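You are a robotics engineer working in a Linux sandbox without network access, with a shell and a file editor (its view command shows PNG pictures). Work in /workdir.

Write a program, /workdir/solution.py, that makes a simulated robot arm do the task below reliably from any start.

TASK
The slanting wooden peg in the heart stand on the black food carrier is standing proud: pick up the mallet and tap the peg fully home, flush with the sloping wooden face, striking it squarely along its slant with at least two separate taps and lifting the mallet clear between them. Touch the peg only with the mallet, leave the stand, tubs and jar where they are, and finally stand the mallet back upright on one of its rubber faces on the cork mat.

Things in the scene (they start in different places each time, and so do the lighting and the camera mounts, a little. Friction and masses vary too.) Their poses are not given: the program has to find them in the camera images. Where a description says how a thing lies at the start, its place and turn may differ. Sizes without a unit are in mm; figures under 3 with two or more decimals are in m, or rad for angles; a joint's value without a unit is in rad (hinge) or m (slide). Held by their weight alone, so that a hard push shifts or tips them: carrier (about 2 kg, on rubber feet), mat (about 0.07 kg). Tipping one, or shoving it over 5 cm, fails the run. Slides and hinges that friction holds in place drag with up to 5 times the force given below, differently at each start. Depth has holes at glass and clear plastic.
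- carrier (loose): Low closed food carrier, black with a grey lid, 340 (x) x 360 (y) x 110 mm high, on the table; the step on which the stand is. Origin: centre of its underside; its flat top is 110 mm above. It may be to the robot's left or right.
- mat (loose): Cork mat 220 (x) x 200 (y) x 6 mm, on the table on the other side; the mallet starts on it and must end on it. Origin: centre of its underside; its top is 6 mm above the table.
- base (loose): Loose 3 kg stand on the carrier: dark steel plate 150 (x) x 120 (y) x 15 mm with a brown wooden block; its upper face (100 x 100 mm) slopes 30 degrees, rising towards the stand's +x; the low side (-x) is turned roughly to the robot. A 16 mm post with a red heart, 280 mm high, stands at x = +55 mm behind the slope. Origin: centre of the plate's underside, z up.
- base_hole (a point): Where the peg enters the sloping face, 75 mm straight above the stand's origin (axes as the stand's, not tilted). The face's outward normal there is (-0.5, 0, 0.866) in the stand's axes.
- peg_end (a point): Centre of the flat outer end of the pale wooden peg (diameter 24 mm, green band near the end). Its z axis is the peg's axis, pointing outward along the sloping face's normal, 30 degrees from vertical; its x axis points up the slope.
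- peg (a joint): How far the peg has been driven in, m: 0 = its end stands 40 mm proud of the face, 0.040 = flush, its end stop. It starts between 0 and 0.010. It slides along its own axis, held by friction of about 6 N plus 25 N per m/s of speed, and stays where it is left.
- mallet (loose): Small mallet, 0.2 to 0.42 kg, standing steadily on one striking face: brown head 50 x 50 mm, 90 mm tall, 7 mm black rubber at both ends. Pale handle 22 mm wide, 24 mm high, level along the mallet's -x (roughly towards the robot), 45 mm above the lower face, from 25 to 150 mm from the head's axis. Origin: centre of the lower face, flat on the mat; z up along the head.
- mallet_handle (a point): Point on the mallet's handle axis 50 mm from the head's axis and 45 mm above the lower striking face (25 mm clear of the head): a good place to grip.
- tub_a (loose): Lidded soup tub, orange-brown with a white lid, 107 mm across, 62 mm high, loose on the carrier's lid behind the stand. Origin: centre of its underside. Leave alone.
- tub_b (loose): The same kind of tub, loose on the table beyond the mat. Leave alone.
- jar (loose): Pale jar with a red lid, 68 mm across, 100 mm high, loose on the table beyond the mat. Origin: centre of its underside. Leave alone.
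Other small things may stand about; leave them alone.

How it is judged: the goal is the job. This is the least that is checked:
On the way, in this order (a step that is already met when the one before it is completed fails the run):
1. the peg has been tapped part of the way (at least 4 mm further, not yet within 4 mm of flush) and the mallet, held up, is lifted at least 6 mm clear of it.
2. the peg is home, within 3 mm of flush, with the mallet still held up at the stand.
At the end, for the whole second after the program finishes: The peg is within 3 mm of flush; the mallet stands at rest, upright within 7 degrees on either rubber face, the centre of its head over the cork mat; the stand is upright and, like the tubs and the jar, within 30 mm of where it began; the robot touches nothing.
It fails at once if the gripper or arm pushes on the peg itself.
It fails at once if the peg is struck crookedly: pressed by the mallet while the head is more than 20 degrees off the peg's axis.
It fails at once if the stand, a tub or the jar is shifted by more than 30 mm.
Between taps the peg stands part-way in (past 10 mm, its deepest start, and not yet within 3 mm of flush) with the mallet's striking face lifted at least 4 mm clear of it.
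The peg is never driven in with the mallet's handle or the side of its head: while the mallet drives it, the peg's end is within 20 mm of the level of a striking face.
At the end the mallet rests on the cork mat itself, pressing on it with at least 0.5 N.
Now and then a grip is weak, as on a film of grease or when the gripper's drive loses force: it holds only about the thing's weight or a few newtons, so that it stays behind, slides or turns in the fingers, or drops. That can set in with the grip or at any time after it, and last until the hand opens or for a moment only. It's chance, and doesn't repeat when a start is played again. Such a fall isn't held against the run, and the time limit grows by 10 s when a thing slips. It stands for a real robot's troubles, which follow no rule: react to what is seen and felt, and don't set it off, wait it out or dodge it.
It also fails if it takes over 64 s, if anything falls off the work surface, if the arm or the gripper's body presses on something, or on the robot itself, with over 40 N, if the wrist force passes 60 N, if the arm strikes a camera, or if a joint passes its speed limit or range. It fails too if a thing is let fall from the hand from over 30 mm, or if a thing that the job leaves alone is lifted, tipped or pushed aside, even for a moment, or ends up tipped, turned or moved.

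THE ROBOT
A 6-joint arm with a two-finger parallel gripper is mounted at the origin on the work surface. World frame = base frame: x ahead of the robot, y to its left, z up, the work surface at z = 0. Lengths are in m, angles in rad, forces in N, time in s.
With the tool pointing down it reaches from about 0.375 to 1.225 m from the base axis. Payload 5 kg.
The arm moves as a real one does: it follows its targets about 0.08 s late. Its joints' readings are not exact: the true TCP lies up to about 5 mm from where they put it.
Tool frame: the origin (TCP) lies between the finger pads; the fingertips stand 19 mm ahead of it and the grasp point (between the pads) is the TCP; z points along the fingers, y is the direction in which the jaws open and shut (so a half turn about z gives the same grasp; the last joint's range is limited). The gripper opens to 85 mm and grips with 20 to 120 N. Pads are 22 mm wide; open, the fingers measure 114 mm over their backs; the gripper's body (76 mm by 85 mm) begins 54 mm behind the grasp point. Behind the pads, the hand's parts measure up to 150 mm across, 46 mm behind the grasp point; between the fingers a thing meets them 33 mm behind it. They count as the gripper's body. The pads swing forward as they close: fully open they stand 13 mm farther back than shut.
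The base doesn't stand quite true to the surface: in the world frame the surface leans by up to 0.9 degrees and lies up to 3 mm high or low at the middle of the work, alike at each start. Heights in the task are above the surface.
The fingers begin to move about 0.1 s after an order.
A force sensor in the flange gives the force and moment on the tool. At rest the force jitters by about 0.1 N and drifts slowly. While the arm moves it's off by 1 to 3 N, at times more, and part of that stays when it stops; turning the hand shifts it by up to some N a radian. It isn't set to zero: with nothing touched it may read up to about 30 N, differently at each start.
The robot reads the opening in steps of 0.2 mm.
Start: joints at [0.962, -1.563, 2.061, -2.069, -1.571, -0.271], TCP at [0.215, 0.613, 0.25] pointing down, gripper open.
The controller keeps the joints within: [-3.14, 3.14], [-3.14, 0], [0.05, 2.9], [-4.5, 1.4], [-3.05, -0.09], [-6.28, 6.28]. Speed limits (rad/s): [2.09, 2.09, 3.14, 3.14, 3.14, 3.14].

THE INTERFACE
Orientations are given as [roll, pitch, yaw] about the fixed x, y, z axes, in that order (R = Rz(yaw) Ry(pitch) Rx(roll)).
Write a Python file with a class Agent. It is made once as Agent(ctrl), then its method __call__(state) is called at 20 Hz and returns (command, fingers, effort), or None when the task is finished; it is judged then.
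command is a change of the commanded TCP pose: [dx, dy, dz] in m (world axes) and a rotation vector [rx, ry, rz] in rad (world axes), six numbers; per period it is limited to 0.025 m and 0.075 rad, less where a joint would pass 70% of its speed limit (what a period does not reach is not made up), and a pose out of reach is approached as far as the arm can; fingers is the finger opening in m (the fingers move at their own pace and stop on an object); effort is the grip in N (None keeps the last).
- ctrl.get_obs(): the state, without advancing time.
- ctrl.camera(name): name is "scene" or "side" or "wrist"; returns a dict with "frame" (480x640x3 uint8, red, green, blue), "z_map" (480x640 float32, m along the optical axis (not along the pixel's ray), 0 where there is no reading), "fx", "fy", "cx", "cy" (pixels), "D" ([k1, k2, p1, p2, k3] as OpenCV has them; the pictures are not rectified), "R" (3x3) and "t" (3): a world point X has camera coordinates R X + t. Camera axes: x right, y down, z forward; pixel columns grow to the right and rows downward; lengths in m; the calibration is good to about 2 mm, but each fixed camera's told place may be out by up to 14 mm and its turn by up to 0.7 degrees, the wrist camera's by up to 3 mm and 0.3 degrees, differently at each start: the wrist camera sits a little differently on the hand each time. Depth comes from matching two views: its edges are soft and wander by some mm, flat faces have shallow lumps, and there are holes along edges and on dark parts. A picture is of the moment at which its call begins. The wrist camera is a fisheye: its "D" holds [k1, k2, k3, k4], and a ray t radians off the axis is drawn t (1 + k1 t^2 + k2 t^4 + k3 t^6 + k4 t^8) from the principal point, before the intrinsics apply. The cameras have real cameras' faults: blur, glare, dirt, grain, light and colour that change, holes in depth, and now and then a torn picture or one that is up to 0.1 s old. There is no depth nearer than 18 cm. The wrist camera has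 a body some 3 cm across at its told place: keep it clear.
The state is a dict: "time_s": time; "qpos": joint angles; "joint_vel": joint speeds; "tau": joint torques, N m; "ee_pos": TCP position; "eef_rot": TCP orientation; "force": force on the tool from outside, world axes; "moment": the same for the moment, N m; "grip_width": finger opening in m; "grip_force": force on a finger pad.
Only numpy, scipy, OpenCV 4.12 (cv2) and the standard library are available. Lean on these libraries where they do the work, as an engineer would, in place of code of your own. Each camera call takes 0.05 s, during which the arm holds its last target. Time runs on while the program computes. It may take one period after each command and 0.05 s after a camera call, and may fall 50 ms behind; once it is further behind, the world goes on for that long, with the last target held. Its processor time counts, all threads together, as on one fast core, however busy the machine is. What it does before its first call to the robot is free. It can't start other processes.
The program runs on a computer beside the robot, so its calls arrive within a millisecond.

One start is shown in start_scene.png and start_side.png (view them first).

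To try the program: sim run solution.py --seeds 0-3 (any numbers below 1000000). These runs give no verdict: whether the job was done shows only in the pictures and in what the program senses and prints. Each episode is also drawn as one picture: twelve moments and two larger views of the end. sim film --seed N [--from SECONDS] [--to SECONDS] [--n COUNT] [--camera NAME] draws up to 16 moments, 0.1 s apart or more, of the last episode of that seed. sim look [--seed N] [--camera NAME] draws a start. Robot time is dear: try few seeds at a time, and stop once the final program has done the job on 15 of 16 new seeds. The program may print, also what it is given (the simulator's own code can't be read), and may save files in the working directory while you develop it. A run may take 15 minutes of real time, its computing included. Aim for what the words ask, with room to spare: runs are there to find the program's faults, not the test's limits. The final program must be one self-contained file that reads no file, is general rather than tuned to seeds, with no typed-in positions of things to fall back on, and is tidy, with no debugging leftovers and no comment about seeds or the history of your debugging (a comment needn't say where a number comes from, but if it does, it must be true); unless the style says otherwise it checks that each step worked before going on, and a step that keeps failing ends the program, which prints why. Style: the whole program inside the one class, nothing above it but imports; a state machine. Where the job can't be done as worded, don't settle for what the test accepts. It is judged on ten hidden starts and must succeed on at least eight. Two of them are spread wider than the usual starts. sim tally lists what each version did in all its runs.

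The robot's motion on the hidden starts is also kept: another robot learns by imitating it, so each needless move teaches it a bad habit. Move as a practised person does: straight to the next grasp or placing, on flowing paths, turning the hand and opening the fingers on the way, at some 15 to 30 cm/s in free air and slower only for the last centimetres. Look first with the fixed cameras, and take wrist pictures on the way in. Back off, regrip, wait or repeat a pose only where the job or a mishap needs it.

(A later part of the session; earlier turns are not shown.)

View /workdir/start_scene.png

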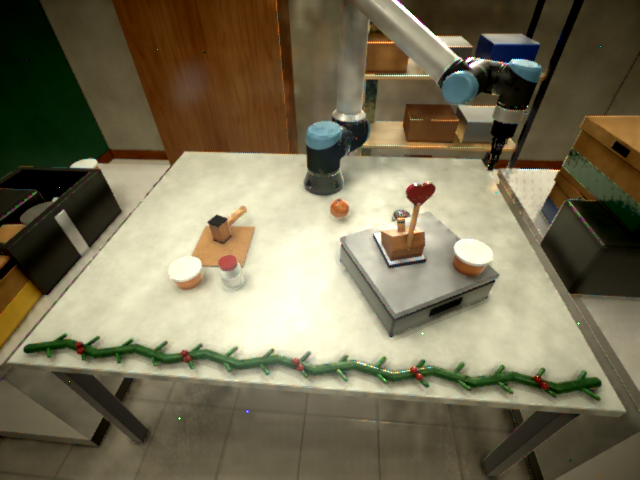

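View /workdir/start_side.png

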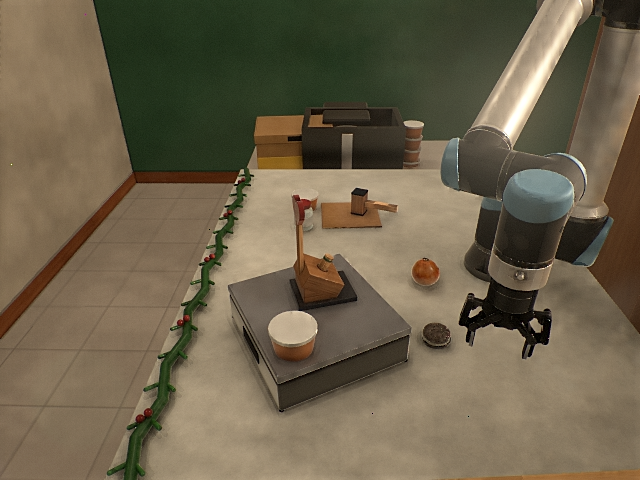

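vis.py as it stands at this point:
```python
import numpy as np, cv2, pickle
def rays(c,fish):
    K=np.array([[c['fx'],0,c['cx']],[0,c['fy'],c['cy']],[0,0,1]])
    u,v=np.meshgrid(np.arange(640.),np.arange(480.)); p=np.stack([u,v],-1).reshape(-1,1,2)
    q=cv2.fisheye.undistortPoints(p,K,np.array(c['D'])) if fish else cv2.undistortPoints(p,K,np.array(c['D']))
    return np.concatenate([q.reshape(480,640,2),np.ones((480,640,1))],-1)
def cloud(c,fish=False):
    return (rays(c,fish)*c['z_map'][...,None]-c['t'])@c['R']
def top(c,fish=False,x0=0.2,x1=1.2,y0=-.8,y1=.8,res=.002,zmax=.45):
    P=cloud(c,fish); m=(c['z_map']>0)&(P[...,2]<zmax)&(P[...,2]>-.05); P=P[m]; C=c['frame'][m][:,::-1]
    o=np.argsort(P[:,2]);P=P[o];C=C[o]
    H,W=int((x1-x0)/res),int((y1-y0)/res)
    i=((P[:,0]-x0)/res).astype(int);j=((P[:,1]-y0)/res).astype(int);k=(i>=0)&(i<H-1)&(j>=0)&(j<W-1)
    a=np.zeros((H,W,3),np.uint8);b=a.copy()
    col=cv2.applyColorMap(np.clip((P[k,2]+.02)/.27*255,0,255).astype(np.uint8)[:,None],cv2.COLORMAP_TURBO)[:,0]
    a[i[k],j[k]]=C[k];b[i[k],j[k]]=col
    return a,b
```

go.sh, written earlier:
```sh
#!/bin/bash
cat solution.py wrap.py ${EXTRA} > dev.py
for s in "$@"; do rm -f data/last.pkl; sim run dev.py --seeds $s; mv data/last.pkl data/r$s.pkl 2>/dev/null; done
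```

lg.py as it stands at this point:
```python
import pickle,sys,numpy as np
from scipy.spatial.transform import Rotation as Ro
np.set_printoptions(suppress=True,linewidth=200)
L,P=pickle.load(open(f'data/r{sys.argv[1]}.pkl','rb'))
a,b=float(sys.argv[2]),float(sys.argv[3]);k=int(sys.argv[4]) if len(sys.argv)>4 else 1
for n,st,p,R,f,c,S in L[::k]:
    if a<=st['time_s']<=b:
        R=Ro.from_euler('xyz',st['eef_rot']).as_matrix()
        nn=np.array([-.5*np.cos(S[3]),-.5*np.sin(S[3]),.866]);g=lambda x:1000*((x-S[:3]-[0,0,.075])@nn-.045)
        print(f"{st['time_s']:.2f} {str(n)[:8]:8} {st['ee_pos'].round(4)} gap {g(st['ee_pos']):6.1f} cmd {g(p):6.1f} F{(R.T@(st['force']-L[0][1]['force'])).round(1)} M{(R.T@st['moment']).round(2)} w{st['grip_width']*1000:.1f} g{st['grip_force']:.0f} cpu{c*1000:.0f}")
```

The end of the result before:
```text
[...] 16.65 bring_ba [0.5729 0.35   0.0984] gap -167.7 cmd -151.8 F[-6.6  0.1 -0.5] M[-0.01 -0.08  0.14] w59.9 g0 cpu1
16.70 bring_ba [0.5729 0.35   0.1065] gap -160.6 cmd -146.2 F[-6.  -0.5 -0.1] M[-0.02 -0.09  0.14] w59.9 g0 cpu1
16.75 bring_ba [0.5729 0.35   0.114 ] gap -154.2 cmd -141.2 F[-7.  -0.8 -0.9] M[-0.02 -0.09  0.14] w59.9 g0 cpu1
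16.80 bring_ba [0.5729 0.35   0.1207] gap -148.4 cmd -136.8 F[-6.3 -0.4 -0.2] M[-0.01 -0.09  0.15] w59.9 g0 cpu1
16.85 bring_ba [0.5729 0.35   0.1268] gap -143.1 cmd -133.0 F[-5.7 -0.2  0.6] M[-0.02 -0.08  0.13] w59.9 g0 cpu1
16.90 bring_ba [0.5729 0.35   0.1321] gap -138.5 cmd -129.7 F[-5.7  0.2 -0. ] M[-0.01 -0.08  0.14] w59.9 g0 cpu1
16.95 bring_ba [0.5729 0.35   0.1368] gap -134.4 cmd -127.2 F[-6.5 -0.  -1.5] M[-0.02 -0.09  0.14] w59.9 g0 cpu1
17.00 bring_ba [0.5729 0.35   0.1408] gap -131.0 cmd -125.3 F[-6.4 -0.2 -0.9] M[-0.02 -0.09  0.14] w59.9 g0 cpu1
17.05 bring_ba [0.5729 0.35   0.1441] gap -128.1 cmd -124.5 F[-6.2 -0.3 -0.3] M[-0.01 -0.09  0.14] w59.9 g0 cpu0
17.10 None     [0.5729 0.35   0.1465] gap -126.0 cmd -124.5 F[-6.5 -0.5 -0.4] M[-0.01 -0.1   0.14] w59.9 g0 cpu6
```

```bash
cd /workdir; python3 lg.py 1 8 10.4; cat > wp.py <<'E'
from vis import *
import sys
L,P=pickle.load(open(f'data/r{sys.argv[1]}.pkl','rb'))
a,b=float(sys.argv[2]),float(sys.argv[3]);k=int(sys.argv[4]) if len(sys.argv)>4 else 1
R=[]
for n,s,o,c in [p for p in P if a<=p[2]['time_s']<=b][::k]:
    im=np.hstack([c['frame'][...,::-1],cv2.applyColorMap((c['z_map']*500).clip(0,255).astype(np.uint8),cv2.COLORMAP_TURBO)]).copy()
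    cv2.putText(im,f"{o['time_s']:.2f} {s}",(10,30),0,1,(255,255,255),2);R.append(im)
R=R[:12]
if len(R)%2:R.append(R[0]*0)
cv2.imwrite('m.png',cv2.resize(np.vstack([np.hstack(R[2*k:2*k+2]) for k in range(len(R)//2)]),None,fx=.75,fy=.75,interpolation=cv2.INTER_AREA))
E
python3 wp.py 1 6.5 11.3
```

View /workdir/m.png

View /workdir/pics/film_14_1.png

```text
8.00 carry    [ 0.451  -0.4315  0.2488] gap   59.7 cmd   58.0 F[-9.5 -0.5 -0.5] M[ 0.01 -1.63  0.16] w20.4 g117 cpu1
8.05 tap      [ 0.4514 -0.4316  0.2476] gap   58.5 cmd   57.2 F[-10.3  -0.6   1.1] M[-0.04 -1.66  0.16] w20.4 g117 cpu0
8.10 tap      [ 0.4516 -0.4316  0.2468] gap   57.7 cmd   55.0 F[-9.9 -0.4 -0.1] M[-0.01 -1.64  0.16] w20.4 g117 cpu0
8.15 tap      [ 0.452  -0.4316  0.2463] gap   57.0 cmd   51.5 F[-9.3  0.  -0.7] M[-0.02 -1.6   0.16] w20.4 g117 cpu0
8.20 tap      [ 0.453  -0.4317  0.2449] gap   55.4 cmd   47.0 F[-9.6 -1.2 -0.3] M[-0.03 -1.59  0.15] w20.4 g117 cpu0
8.25 tap      [ 0.4545 -0.4316  0.2424] gap   52.5 cmd   41.8 F[-10.5  -0.6  -1. ] M[-0.02 -1.6   0.16] w20.4 g117 cpu0
8.30 tap      [ 0.4565 -0.4314  0.239 ] gap   48.5 cmd   36.4 F[-9.9 -1.2 -1.5] M[-0.03 -1.61  0.16] w20.4 g117 cpu0
8.35 tap      [ 0.4589 -0.4312  0.2348] gap   43.6 cmd   31.3 F[-10.4  -0.4  -0.3] M[-0.02 -1.61  0.16] w20.4 g117 cpu0
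8.40 tap      [ 0.4615 -0.4309  0.2302] gap   38.4 cmd   26.8 F[-9.  -0.1  0.2] M[-0.02 -1.62  0.16] w20.4 g117 cpu0
8.45 tap      [ 0.4641 -0.4306  0.2257] gap   33.2 cmd   23.3 F[-9.3 -0.3  1.5] M[-0.02 -1.63  0.16] w20.4 g117 cpu0
8.50 tap      [ 0.4664 -0.4304  0.2216] gap   28.5 cmd   21.0 F[-13.1  -1.8 -12. ] M[ 0.51 -1.95  0.09] w20.4 g118 cpu0
8.55 tap      [ 0.4685 -0.4305  0.2187] gap   25.0 cmd   20.3 F[ -9.6  -3.3 -12.3] M[ 0.78 -0.95  0.05] w20.4 g118 cpu0
8.60 tap      [ 0.4699 -0.4303  0.2166] gap   22.4 cmd   20.3 F[-10.5  -3.7 -11.1] M[ 0.78 -1.13  0.06] w20.4 g118 cpu0
8.65 tap      [ 0.4706 -0.4303  0.2153] gap   21.0 cmd   20.3 F[ -9.9  -2.8 -11. ] M[ 0.72 -1.05  0.06] w20.4 g118 cpu0
8.70 tap      [ 0.4708 -0.4302  0.215 ] gap   20.5 cmd   21.4 F[ -9.9  -3.1 -11.2] M[ 0.86 -1.12  0.05] w20.4 g118 cpu0
8.75 tap      [ 0.4708 -0.4303  0.215 ] gap   20.6 cmd   24.4 F[-8.  -2.4 -7.9] M[ 0.68 -0.72  0.07] w20.4 g118 cpu0
8.80 tap      [ 0.4703 -0.4302  0.2155] gap   21.3 cmd   28.8 F[-9.9  0.2  1.9] M[-0.08 -1.65  0.17] w20.4 g116 cpu0
8.85 tap      [ 0.469  -0.43    0.2171] gap   23.3 cmd   33.7 F[-9.8  0.3  1.8] M[ 0.01 -1.67  0.16] w20.4 g116 cpu0
8.90 tap      [ 0.4671 -0.4301  0.2202] gap   26.9 cmd   38.1 F[-10.9   0.2   1.9] M[-0.01 -1.64  0.16] w20.4 g116 cpu0
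8.95 tap      [ 0.4649 -0.4304  0.2242] gap   31.4 cmd   41.2 F[-10.6  -0.4   1. ] M[-0.02 -1.63  0.15] w20.4 g116 cpu0
9.00 tap      [ 0.4628 -0.4307  0.2281] gap   36.0 cmd   42.3 F[-10.2   0.1   0.4] M[-0.02 -1.61  0.16] w20.4 g116 cpu0
9.05 tap      [ 0.4611 -0.4309  0.2313] gap   39.5 cmd   41.6 F[-9.3 -0.   0.2] M[-0.03 -1.6   0.16] w20.4 g117 cpu6
9.15 tap      [ 0.4599 -0.4311  0.2335] gap   42.1 cmd   39.7 F[-9.5 -0.1 -0.1] M[-0.02 -1.61  0.16] w20.4 g116 cpu0
9.20 tap      [ 0.4601 -0.431   0.2332] gap   41.7 cmd   36.7 F[-9.3 -0.3 -0.4] M[-0.02 -1.61  0.16] w20.4 g116 cpu0
9.25 tap      [ 0.4608 -0.431   0.2319] gap   40.2 cmd   32.9 F[-9.1 -0.4 -0.4] M[-0.03 -1.61  0.16] w20.4 g116 cpu0
9.30 tap      [ 0.4621 -0.4309  0.2296] gap   37.6 cmd   28.5 F[-9.3 -0.8 -0.2] M[-0.03 -1.61  0.16] w20.4 g116 cpu0
9.35 tap      [ 0.4638 -0.4307  0.2266] gap   34.2 cmd   23.9 F[-10.1   0.3  -0.6] M[-0.02 -1.61  0.15] w20.4 g116 cpu0
9.40 tap      [ 0.4658 -0.4305  0.2231] gap   30.0 cmd   19.5 F[-10.6  -0.6   0.5] M[-0.02 -1.62  0.16] w20.4 g116 cpu0
9.45 tap      [ 0.468  -0.4303  0.2192] gap   25.6 cmd   15.7 F[-10.3  -0.9   0.3] M[-0.02 -1.63  0.16] w20.4 g116 cpu0
9.50 tap      [ 0.4702 -0.43    0.2153] gap   21.1 cmd   12.7 F[-10.3  -0.3   1.1] M[-0.02 -1.63  0.17] w20.4 g116 cpu0
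9.55 tap      [ 0.4722 -0.43    0.2121] gap   17.3 cmd   10.8 F[ -8.5  -3.2 -12.6] M[ 0.69 -0.84  0.06] w20.4 g118 cpu0
9.60 tap      [ 0.4739 -0.43    0.2095] gap   14.2 cmd   10.1 F[ -9.9  -4.  -12.7] M[ 0.94 -1.11  0.03] w20.4 g118 cpu0
9.65 tap      [ 0.4751 -0.4299  0.2076] gap   12.0 cmd   10.1 F[ -9.4  -2.3 -11.2] M[ 0.77 -1.    0.05] w20.4 g118 cpu0
9.70 tap      [ 0.4757 -0.4298  0.2065] gap   10.8 cmd   10.1 F[ -8.9  -2.6 -11.2] M[ 0.75 -0.95  0.06] w20.4 g118 cpu0
9.75 tap      [ 0.4759 -0.4298  0.2062] gap   10.4 cmd   11.2 F[ -9.1  -3.2 -11.5] M[ 0.87 -1.    0.03] w20.4 g118 cpu0
9.80 tap      [ 0.4758 -0.4298  0.2062] gap   10.5 cmd   14.3 F[-7.6 -2.4 -8.5] M[ 0.68 -0.59  0.06] w20.4 g118 cpu0
9.85 tap      [ 0.4754 -0.4297  0.2068] gap   11.2 cmd   18.7 F[-9.5  0.1  1.2] M[-0.08 -1.64  0.16] w20.4 g116 cpu0
9.90 tap      [ 0.4741 -0.4295  0.2083] gap   13.1 cmd   23.6 F[-10.3  -0.2   2. ] M[ 0.   -1.67  0.15] w20.4 g116 cpu0
9.95 tap      [ 0.4722 -0.4296  0.2114] gap   16.8 cmd   28.0 F[-10.3  -0.2   1.9] M[-0.01 -1.65  0.16] w20.4 g116 cpu0
10.00 tap      [ 0.47   -0.4299  0.2154] gap   21.3 cmd   31.0 F[-9.3 -0.6  1.3] M[-0.02 -1.63  0.17] w20.4 g116 cpu0
10.05 tap      [ 0.4678 -0.4302  0.2193] gap   25.8 cmd   32.1 F[-8.  -0.5 -0.3] M[-0.02 -1.6   0.16] w20.4 g116 cpu0
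10.10 tap      [ 0.4661 -0.4304  0.2225] gap   29.4 cmd   31.5 F[-8.9 -0.2 -0.1] M[-0.03 -1.61  0.15] w20.4 g117 cpu7
10.20 tap      [ 0.4649 -0.4306  0.2248] gap   32.0 cmd   29.5 F[-9.2 -0.1 -0.2] M[-0.02 -1.61  0.16] w20.4 g117 cpu0
10.25 tap      [ 0.4652 -0.4305  0.2244] gap   31.5 cmd   26.4 F[-9.3 -0.2 -0.3] M[-0.01 -1.62  0.16] w20.4 g117 cpu0
10.30 tap      [ 0.4659 -0.4305  0.2231] gap   30.0 cmd   22.5 F[-8.7  0.5 -0. ] M[-0.02 -1.62  0.16] w20.4 g117 cpu0
10.35 tap      [ 0.4672 -0.4304  0.2207] gap   27.3 cmd   17.9 F[-9.2  0.3 -0.5] M[-0.03 -1.61  0.17] w20.4 g117 cpu0
10.40 tap      [ 0.469  -0.4302  0.2177] gap   23.8 cmd   13.2 F[-9.5 -0.1  0.2] M[-0.03 -1.61  0.17] w20.4 g117 cpu0
```

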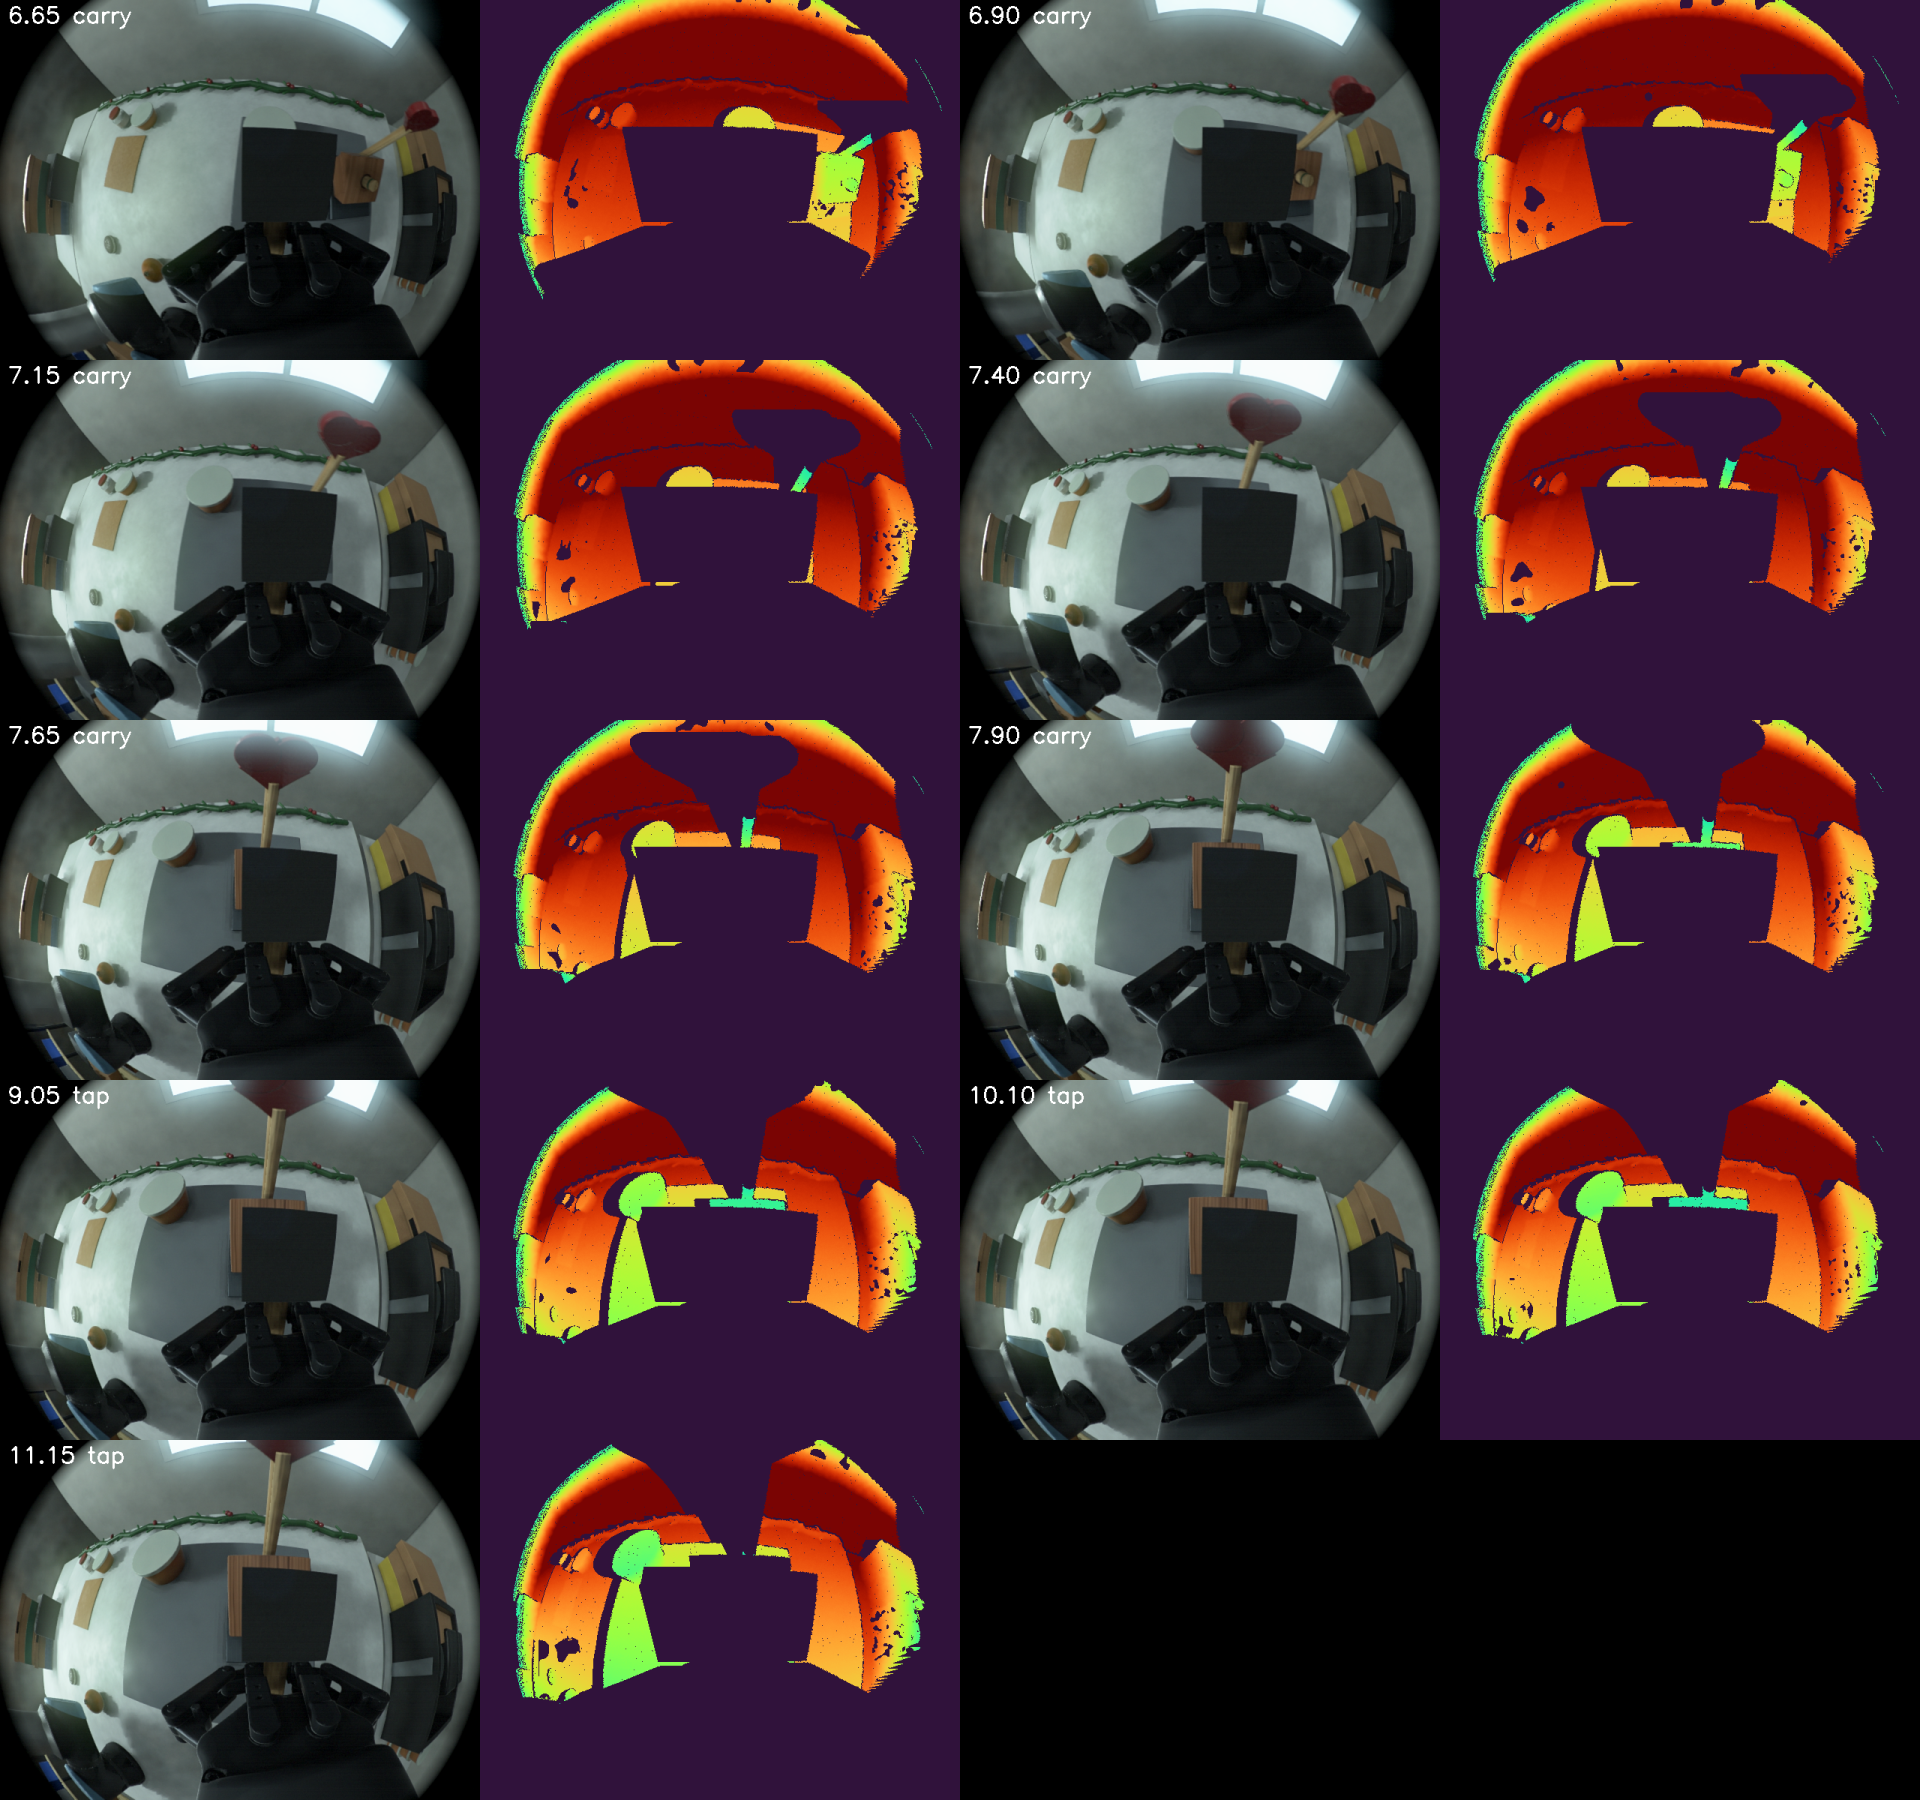

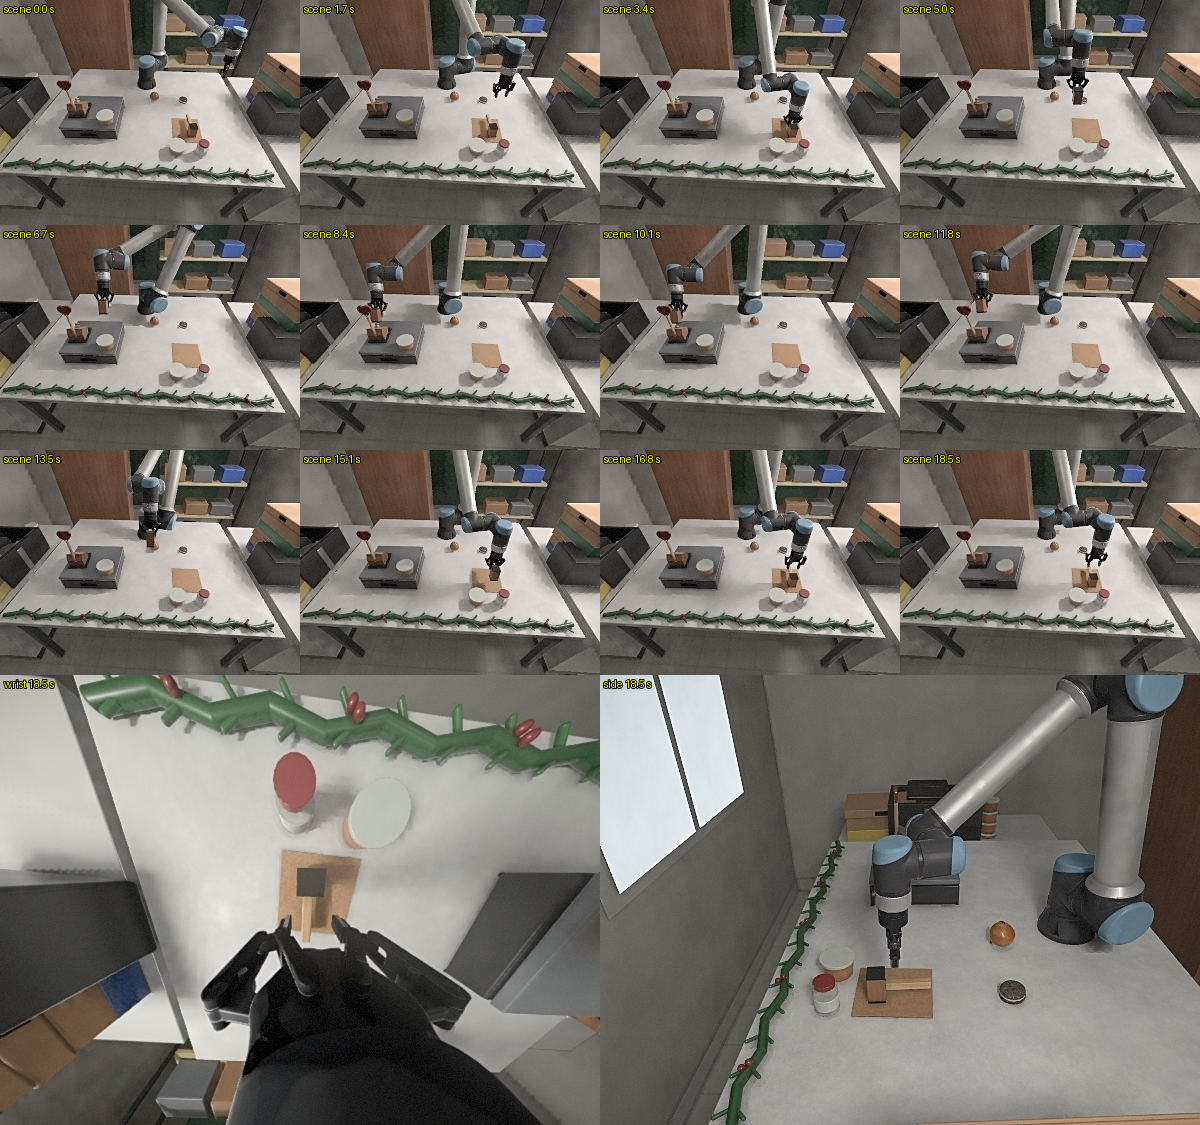

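```bash
cd /workdir; sed -i 's/        self.picture("wrist")\n\n//' solution.py; cat > sm.py <<'E'
import pickle,sys,numpy as np
from scipy.spatial.transform import Rotation as Ro
for s in sys.argv[1:]:
    L,P=pickle.load(open(f'data/r{s}.pkl','rb'))
    o=[]
    for n,st,*_ in L:
        k=(str(n),round(st['grip_width']*500)*2,round(st['grip_force']/10)*10)
        if st['grip_width']<.0235 and n!='grasp' and (not o or o[-1][1]!=k):o.append((round(st['time_s'],2),k))
    T=[Ro.from_euler('xyz',l[1]['eef_rot']).inv().apply(l[1]['force'])[2] for l in L if l[0]=='tap']
    print(s,o[:14],'tapF',np.round(np.min(T)-T[0],1) if T else None)
E
./go.sh 0 2 3 4 5 6 7 | grep -v "0 nan"; python3 sm.py 0 2 3 4 5 6 7
```

```text
seed 0: ran (16.45 s, 0.05 s of it while the program computed)
  peaks (forces smoothed over 0.04 s; joint_speed as a share of its limit): {'wrist_N': 15.22, 'joint_speed': 0.49}
  printed:
    coarse [0.48  0.232 0.11  0.491] [ 0.495 -0.171  0.006 -0.413]
    mallet 2.6 [ 0.4929 -0.1757  0.0025 -0.4688] 0.99
    mallet 2.85 [ 0.4917 -0.1746  0.003  -0.464 ] 0.99
    mallet 3.1 [ 0.4904 -0.1757  0.0034 -0.4772] 1.0
    mallet 3.35 [ 0.4947 -0.1753  0.0037 -0.4811] 1.0
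    stand 5.95 0.34 [0.4742 0.2299 0.1099 0.4849] 0.94 399 13 0.0337
    stand 6.2 0.28 [0.4754 0.2298 0.1101 0.4919] 0.94 571 18 0.0337
    stand 6.45 0.22 [0.475  0.2275 0.1082 0.5025] 0.93 226 19 0.0339
    stand 7.45 0.09 [ 0.4835  0.2918  0.1169 -0.7714] 0.66 12 1 nan
    stand [0.475  0.2298 0.1099 0.4919] 0.033931343615423486
    stand 12.05 0.27 [0.4782 0.2309 0.1099 0.4865] 0.94 679 16 0.0033
    stand 12.3 0.33 [0.4773 0.2306 0.1098 0.4962] 0.92 461 8 0.0031
seed 0 drawn, picture: /workdir/pics/film_15_0.png
1 run
seed 2: ran (16.5 s, 0.05 s of it while the program computed)
  peaks (forces smoothed over 0.04 s; joint_speed as a share of its limit): {'wrist_N': 46.42, 'joint_speed': 0.39}
  printed:
    coarse [0.594 0.181 0.11  0.194] [ 0.674 -0.117  0.006  0.048]
    mallet 2.7 [ 0.6671 -0.129   0.0015  0.0707] 0.99
    mallet 2.95 [ 0.6633 -0.1293  0.0015  0.0638] 1.0
    mallet 3.2 [ 0.6662 -0.1306  0.0015  0.0583] 1.0
    mallet 3.45 [ 0.6694 -0.1305  0.0017  0.0668] 1.0
    stand 6.1 0.27 [0.5898 0.1769 0.1063 0.2159] 0.96 496 15 0.0394
    stand 6.35 0.22 [0.5898 0.1764 0.1063 0.2114] 0.96 431 23 0.0394
    stand [0.5898 0.1769 0.1063 0.2159] 0.039403394138123785
    stand 12.15 0.23 [0.5967 0.178  0.1066 0.2114] 0.98 799 21 0.0013
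    stand 12.4 0.28 [0.5963 0.1783 0.1064 0.2109] 0.97 543 16 0.0006
seed 2 drawn, picture: /workdir/pics/film_16_2.png
1 run
seed 3: ran (18.32 s, 0.07 s of it while the program computed)
  peaks (forces smoothed over 0.04 s; joint_speed as a share of its limit): {'wrist_N': 39.34, 'joint_speed': 0.64}
  printed:
    coarse [ 0.516 -0.264  0.11   0.447] [ 0.609  0.302  0.006 -0.579]
    mallet 1.7 [ 0.5992  0.3046  0.0023 -0.6017] 0.99
    mallet 1.95 [ 0.5987  0.304   0.0025 -0.6062] 0.99
    mallet 2.2 [ 0.5995  0.3091  0.0026 -0.5656] 1.0
    mallet 2.45 [ 0.5965  0.3075  0.003  -0.6196] 1.0
    mallet 2.7 [ 0.6014  0.3086  0.0034 -0.5565] 1.0
    stand 5.95 0.41 [ 0.5007 -0.2623  0.1047  0.4545] 0.89 120 9 0.0312
    stand 6.2 0.36 [ 0.5017 -0.262   0.1042  0.4715] 0.91 201 6 0.0312
    stand 6.45 0.32 [ 0.5031 -0.2612  0.1044  0.4683] 0.91 288 6 0.0329
    stand 6.7 0.27 [ 0.5036 -0.2605  0.1045  0.4708] 0.95 397 12 0.0319
    stand 6.95 0.21 [ 0.5044 -0.2608  0.105   0.476 ] 0.95 582 17 0.0334
    stand 7.2 0.15 [ 0.5054 -0.2624  0.1049  0.4838] 0.97 304 25 0.0335
    no stand
    no stand
    stand [ 0.5044 -0.2608  0.1049  0.476 ] 0.03347331989036559
    stand 12.45 0.17 [ 0.5126 -0.2616  0.105   0.4939] 0.98 663 24 0.0012
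    stand 12.7 0.23 [ 0.5105 -0.2591  0.1049  0.4669] 0.97 628 16 0.001
    stand 12.95 0.28 [ 0.5107 -0.2595  0.1047  0.4665] 0.95 432 11 0.0005
    stand 13.2 0.33 [ 0.5098 -0.2603  0.1046  0.4582] 0.93 302 7 0.0012
    stand 13.45 0.38 [ 0.509  -0.2612  0.1051  0.4486] 0.9 181 6 0.0007
seed 3 drawn, picture: /workdir/pics/film_17_3.png
1 run
seed 4: ran (17.65 s)
  peaks (forces smoothed over 0.04 s; joint_speed as a share of its limit): {'wrist_N': 14.42, 'joint_speed': 0.51}
  printed:
    coarse [ 0.595  0.077  0.11  -0.637] [ 0.605 -0.258  0.006  0.177]
    mallet 3.1 [ 0.6037 -0.2603 -0.0013  0.1324] 1.0
    mallet 3.35 [ 0.6054 -0.2598 -0.001   0.1335] 0.99
    mallet 3.6 [ 6.026e-01 -2.587e-01 -6.000e-04  1.145e-01] 1.0
    mallet 3.85 [ 6.026e-01 -2.580e-01 -2.000e-04  1.154e-01] 1.0
    stand 6.45 0.31 [ 0.5938  0.0854  0.1047 -0.6329] 0.9 251 10 0.0377
    stand 6.7 0.27 [ 0.5941  0.0848  0.1047 -0.6288] 0.92 417 13 0.0375
    stand 6.95 0.23 [ 0.5942  0.0849  0.1045 -0.6405] 0.92 556 17 0.0374
    stand 7.2 0.18 [ 0.5942  0.0842  0.1042 -0.6336] 0.98 214 31 0.0381
    no stand
    stand [ 0.5942  0.0842  0.1042 -0.6336] 0.038053745978694486
    stand 12.95 0.22 [ 0.5956  0.0837  0.1038 -0.6259] 0.96 710 21 0.0008
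    stand 13.2 0.26 [ 0.596   0.0837  0.1042 -0.6239] 0.93 629 17 0.0012
    stand 13.45 0.29 [ 0.5956  0.0839  0.1046 -0.6227] 0.92 405 11 0.0009
    stand 13.7 0.33 [ 0.598   0.0822  0.1048 -0.6259] 0.8 155 7 0.0018
seed 4 drawn, picture: /workdir/pics/film_18_4.png
1 run
seed 5: stopped at 13.79 s: the force at the wrist passed 60 N (13.79 s)
  peaks (forces smoothed over 0.04 s; joint_speed as a share of its limit): {'wrist_N': 61.19, 'joint_speed': 0.52}
  printed:
    coarse [ 0.51  -0.249  0.11  -0.021] [ 0.627  0.277  0.006 -0.024]
    mallet 1.5 [6.204e-01 2.908e-01 6.000e-04 2.600e-03] 0.99
    mallet 1.75 [0.6172 0.2906 0.0007 0.0013] 0.99
    mallet 2.0 [ 0.6225  0.2897  0.0009 -0.0017] 0.99
    mallet 2.25 [0.6235 0.2945 0.0012 0.0463] 1.0
    stand 5.15 0.41 [ 0.5005 -0.2393  0.1048 -0.0632] 0.88 135 10 0.0383
    stand 5.4 0.34 [ 0.502  -0.2392  0.1048 -0.0542] 0.92 246 6 0.0389
    stand 5.65 0.29 [ 0.5033 -0.2388  0.1045 -0.0433] 0.94 362 12 0.04
    stand 5.9 0.23 [ 0.5049 -0.2381  0.1045 -0.0382] 0.98 527 14 0.0395
    stand 6.15 0.18 [ 0.506  -0.2382  0.1049 -0.039 ] 0.98 705 25 0.0403
    stand 6.4 0.13 [ 0.5066 -0.2378  0.105  -0.041 ] 0.99 947 36 0.0401
    stand 6.65 0.1 [ 0.5071 -0.2383  0.1055 -0.0395] 0.99 1117 45 0.0401
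    stand 6.9 0.1 [ 0.5072 -0.2387  0.1056 -0.0304] 0.98 1333 57 0.0401
    stand 7.15 0.09 [ 0.5072 -0.2379  0.1059 -0.0332] 0.99 1630 74 0.0399
    stand [ 0.5072 -0.2383  0.1056 -0.0332] 0.03989219026276749
    stand 10.75 0.09 [ 0.5074 -0.2376  0.1061 -0.0331] 1.0 1855 12 0.04
    stand 11.0 0.11 [ 0.5073 -0.2371  0.1055 -0.0387] 0.99 1254 51 0.04
    stand 11.25 0.14 [ 0.5066 -0.2381  0.1051 -0.0443] 0.98 963 38 0.0401
    stand 11.5 0.19 [ 0.506  -0.238   0.1048 -0.0405] 0.98 722 26 0.0403
    stand 11.75 0.24 [ 0.5045 -0.2382  0.1044 -0.0356] 0.98 533 16 0.0397
    stand 12.0 0.29 [ 0.5035 -0.2387  0.1046 -0.054 ] 0.95 378 16 0.0396
    stand 12.25 0.35 [ 0.5019 -0.2394  0.1048 -0.0493] 0.94 233 8 0.0389
    stand 12.5 0.41 [ 0.5019 -0.2399  0.1052 -0.0182] 0.89 105 3 nan
seed 5 drawn, picture: /workdir/pics/film_19_5.png
1 run
seed 6: ran (17.6 s)
  peaks (forces smoothed over 0.04 s; joint_speed as a share of its limit): {'wrist_N': 12.63, 'joint_speed': 0.48}
  printed:
    coarse [ 0.61   0.282  0.11  -0.364] [ 0.582 -0.166  0.006  0.002]
    mallet 2.75 [ 0.5642 -0.1659  0.0033 -0.0368] 1.0
    mallet 3.0 [ 0.5688 -0.1653  0.0035 -0.0265] 0.99
    mallet 3.25 [ 0.5634 -0.1613  0.0041 -0.0451] 0.99
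    mallet 3.5 [ 0.5696 -0.1663  0.0043 -0.021 ] 1.0
    stand 6.05 0.41 [ 0.604   0.2914  0.1093 -0.3174] 0.9 185 17 0.0341
    stand 6.3 0.36 [ 0.6038  0.2909  0.1091 -0.337 ] 0.94 279 10 0.0358
    stand 6.55 0.3 [ 0.6034  0.2909  0.1088 -0.3327] 0.94 410 16 0.036
    stand 6.8 0.25 [ 0.6029  0.2913  0.1087 -0.3231] 0.95 596 19 0.0358
    stand 7.05 0.19 [ 0.6027  0.2922  0.1087 -0.3603] 0.96 202 27 0.0358
    stand [ 0.6027  0.2913  0.1087 -0.3274] 0.03580564053147827
    stand 12.7 0.23 [ 0.606   0.2902  0.1087 -0.3345] 0.94 735 23 0.0016
    stand 12.95 0.29 [ 0.6072  0.2902  0.1091 -0.3294] 0.96 586 13 0.0015
    stand 13.2 0.34 [ 0.6068  0.29    0.1091 -0.326 ] 0.93 390 10 0.0016
    stand 13.45 0.4 [ 0.6074  0.2906  0.1093 -0.3322] 0.89 245 7 0.0013
seed 6 drawn, picture: /workdir/pics/film_20_6.png
1 run
seed 7: ran (15.1 s)
  peaks (forces smoothed over 0.04 s; joint_speed as a share of its limit): {'wrist_N': 11.77, 'joint_speed': 0.42}
  printed:
    coarse [ 0.452 -0.193  0.11  -0.985] [ 0.494  0.217  0.006 -0.026]
    mallet 1.35 [0.4813 0.2112 0.0038 0.0072] 1.0
    mallet 1.6 [0.4757 0.212  0.0036 0.0124] 1.0
    mallet 1.85 [0.477  0.2168 0.0034 0.0073] 1.0
    mallet 2.1 [0.4803 0.2127 0.0038 0.0351] 1.0
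    stand 4.75 0.36 [ 0.4542 -0.2012  0.1079 -0.929 ] 0.86 279 14 0.0345
    stand 5.0 0.3 [ 0.4543 -0.2004  0.107  -0.9409] 0.9 537 19 0.035
    stand 5.25 0.23 [ 0.4547 -0.1999  0.1066 -0.936 ] 0.95 527 26 0.0354
    no stand
    stand [ 0.4547 -0.1999  0.1066 -0.9409] 0.035412246268731906
    stand 10.3 0.19 [ 0.4558 -0.2017  0.1054 -0.9489] 0.96 574 24 0.0021
    stand 10.55 0.25 [ 0.4568 -0.2022  0.1066 -0.9387] 0.95 769 23 0.0015
    stand 10.8 0.31 [ 0.4565 -0.2033  0.1073 -0.9353] 0.92 551 15 0.0005
seed 7 drawn, picture: /workdir/pics/film_21_7.png
1 run
0 [(4.75, ('carry', 20, 120)), (7.6, ('tap', 20, 120)), (10.7, ('bring_back', 20, 120))] tapF -15.4
2 [(4.9, ('carry', 20, 120)), (7.7, ('tap', 20, 120)), (10.8, ('bring_back', 20, 120)), (13.7, ('bring_back', 20, 130)), (13.75, ('bring_back', 20, 120))] tapF -30.4
3 [(4.15, ('carry', 20, 120)), (8.25, ('tap', 20, 120)), (11.35, ('bring_back', 20, 120))] tapF -41.8
4 [(5.25, ('carry', 20, 120)), (8.45, ('tap', 20, 120)), (11.55, ('bring_back', 20, 120))] tapF -18.4
Traceback (most recent call last):
  File "/workdir/sm.py", line 4, in <module>
    L,P=pickle.load(open(f'data/r{s}.pkl','rb'))
                    ~~~~^^^^^^^^^^^^^^^^^^^^^^^
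FileNotFoundError: [Errno 2] No such file or directory: 'data/r5.pkl'
```

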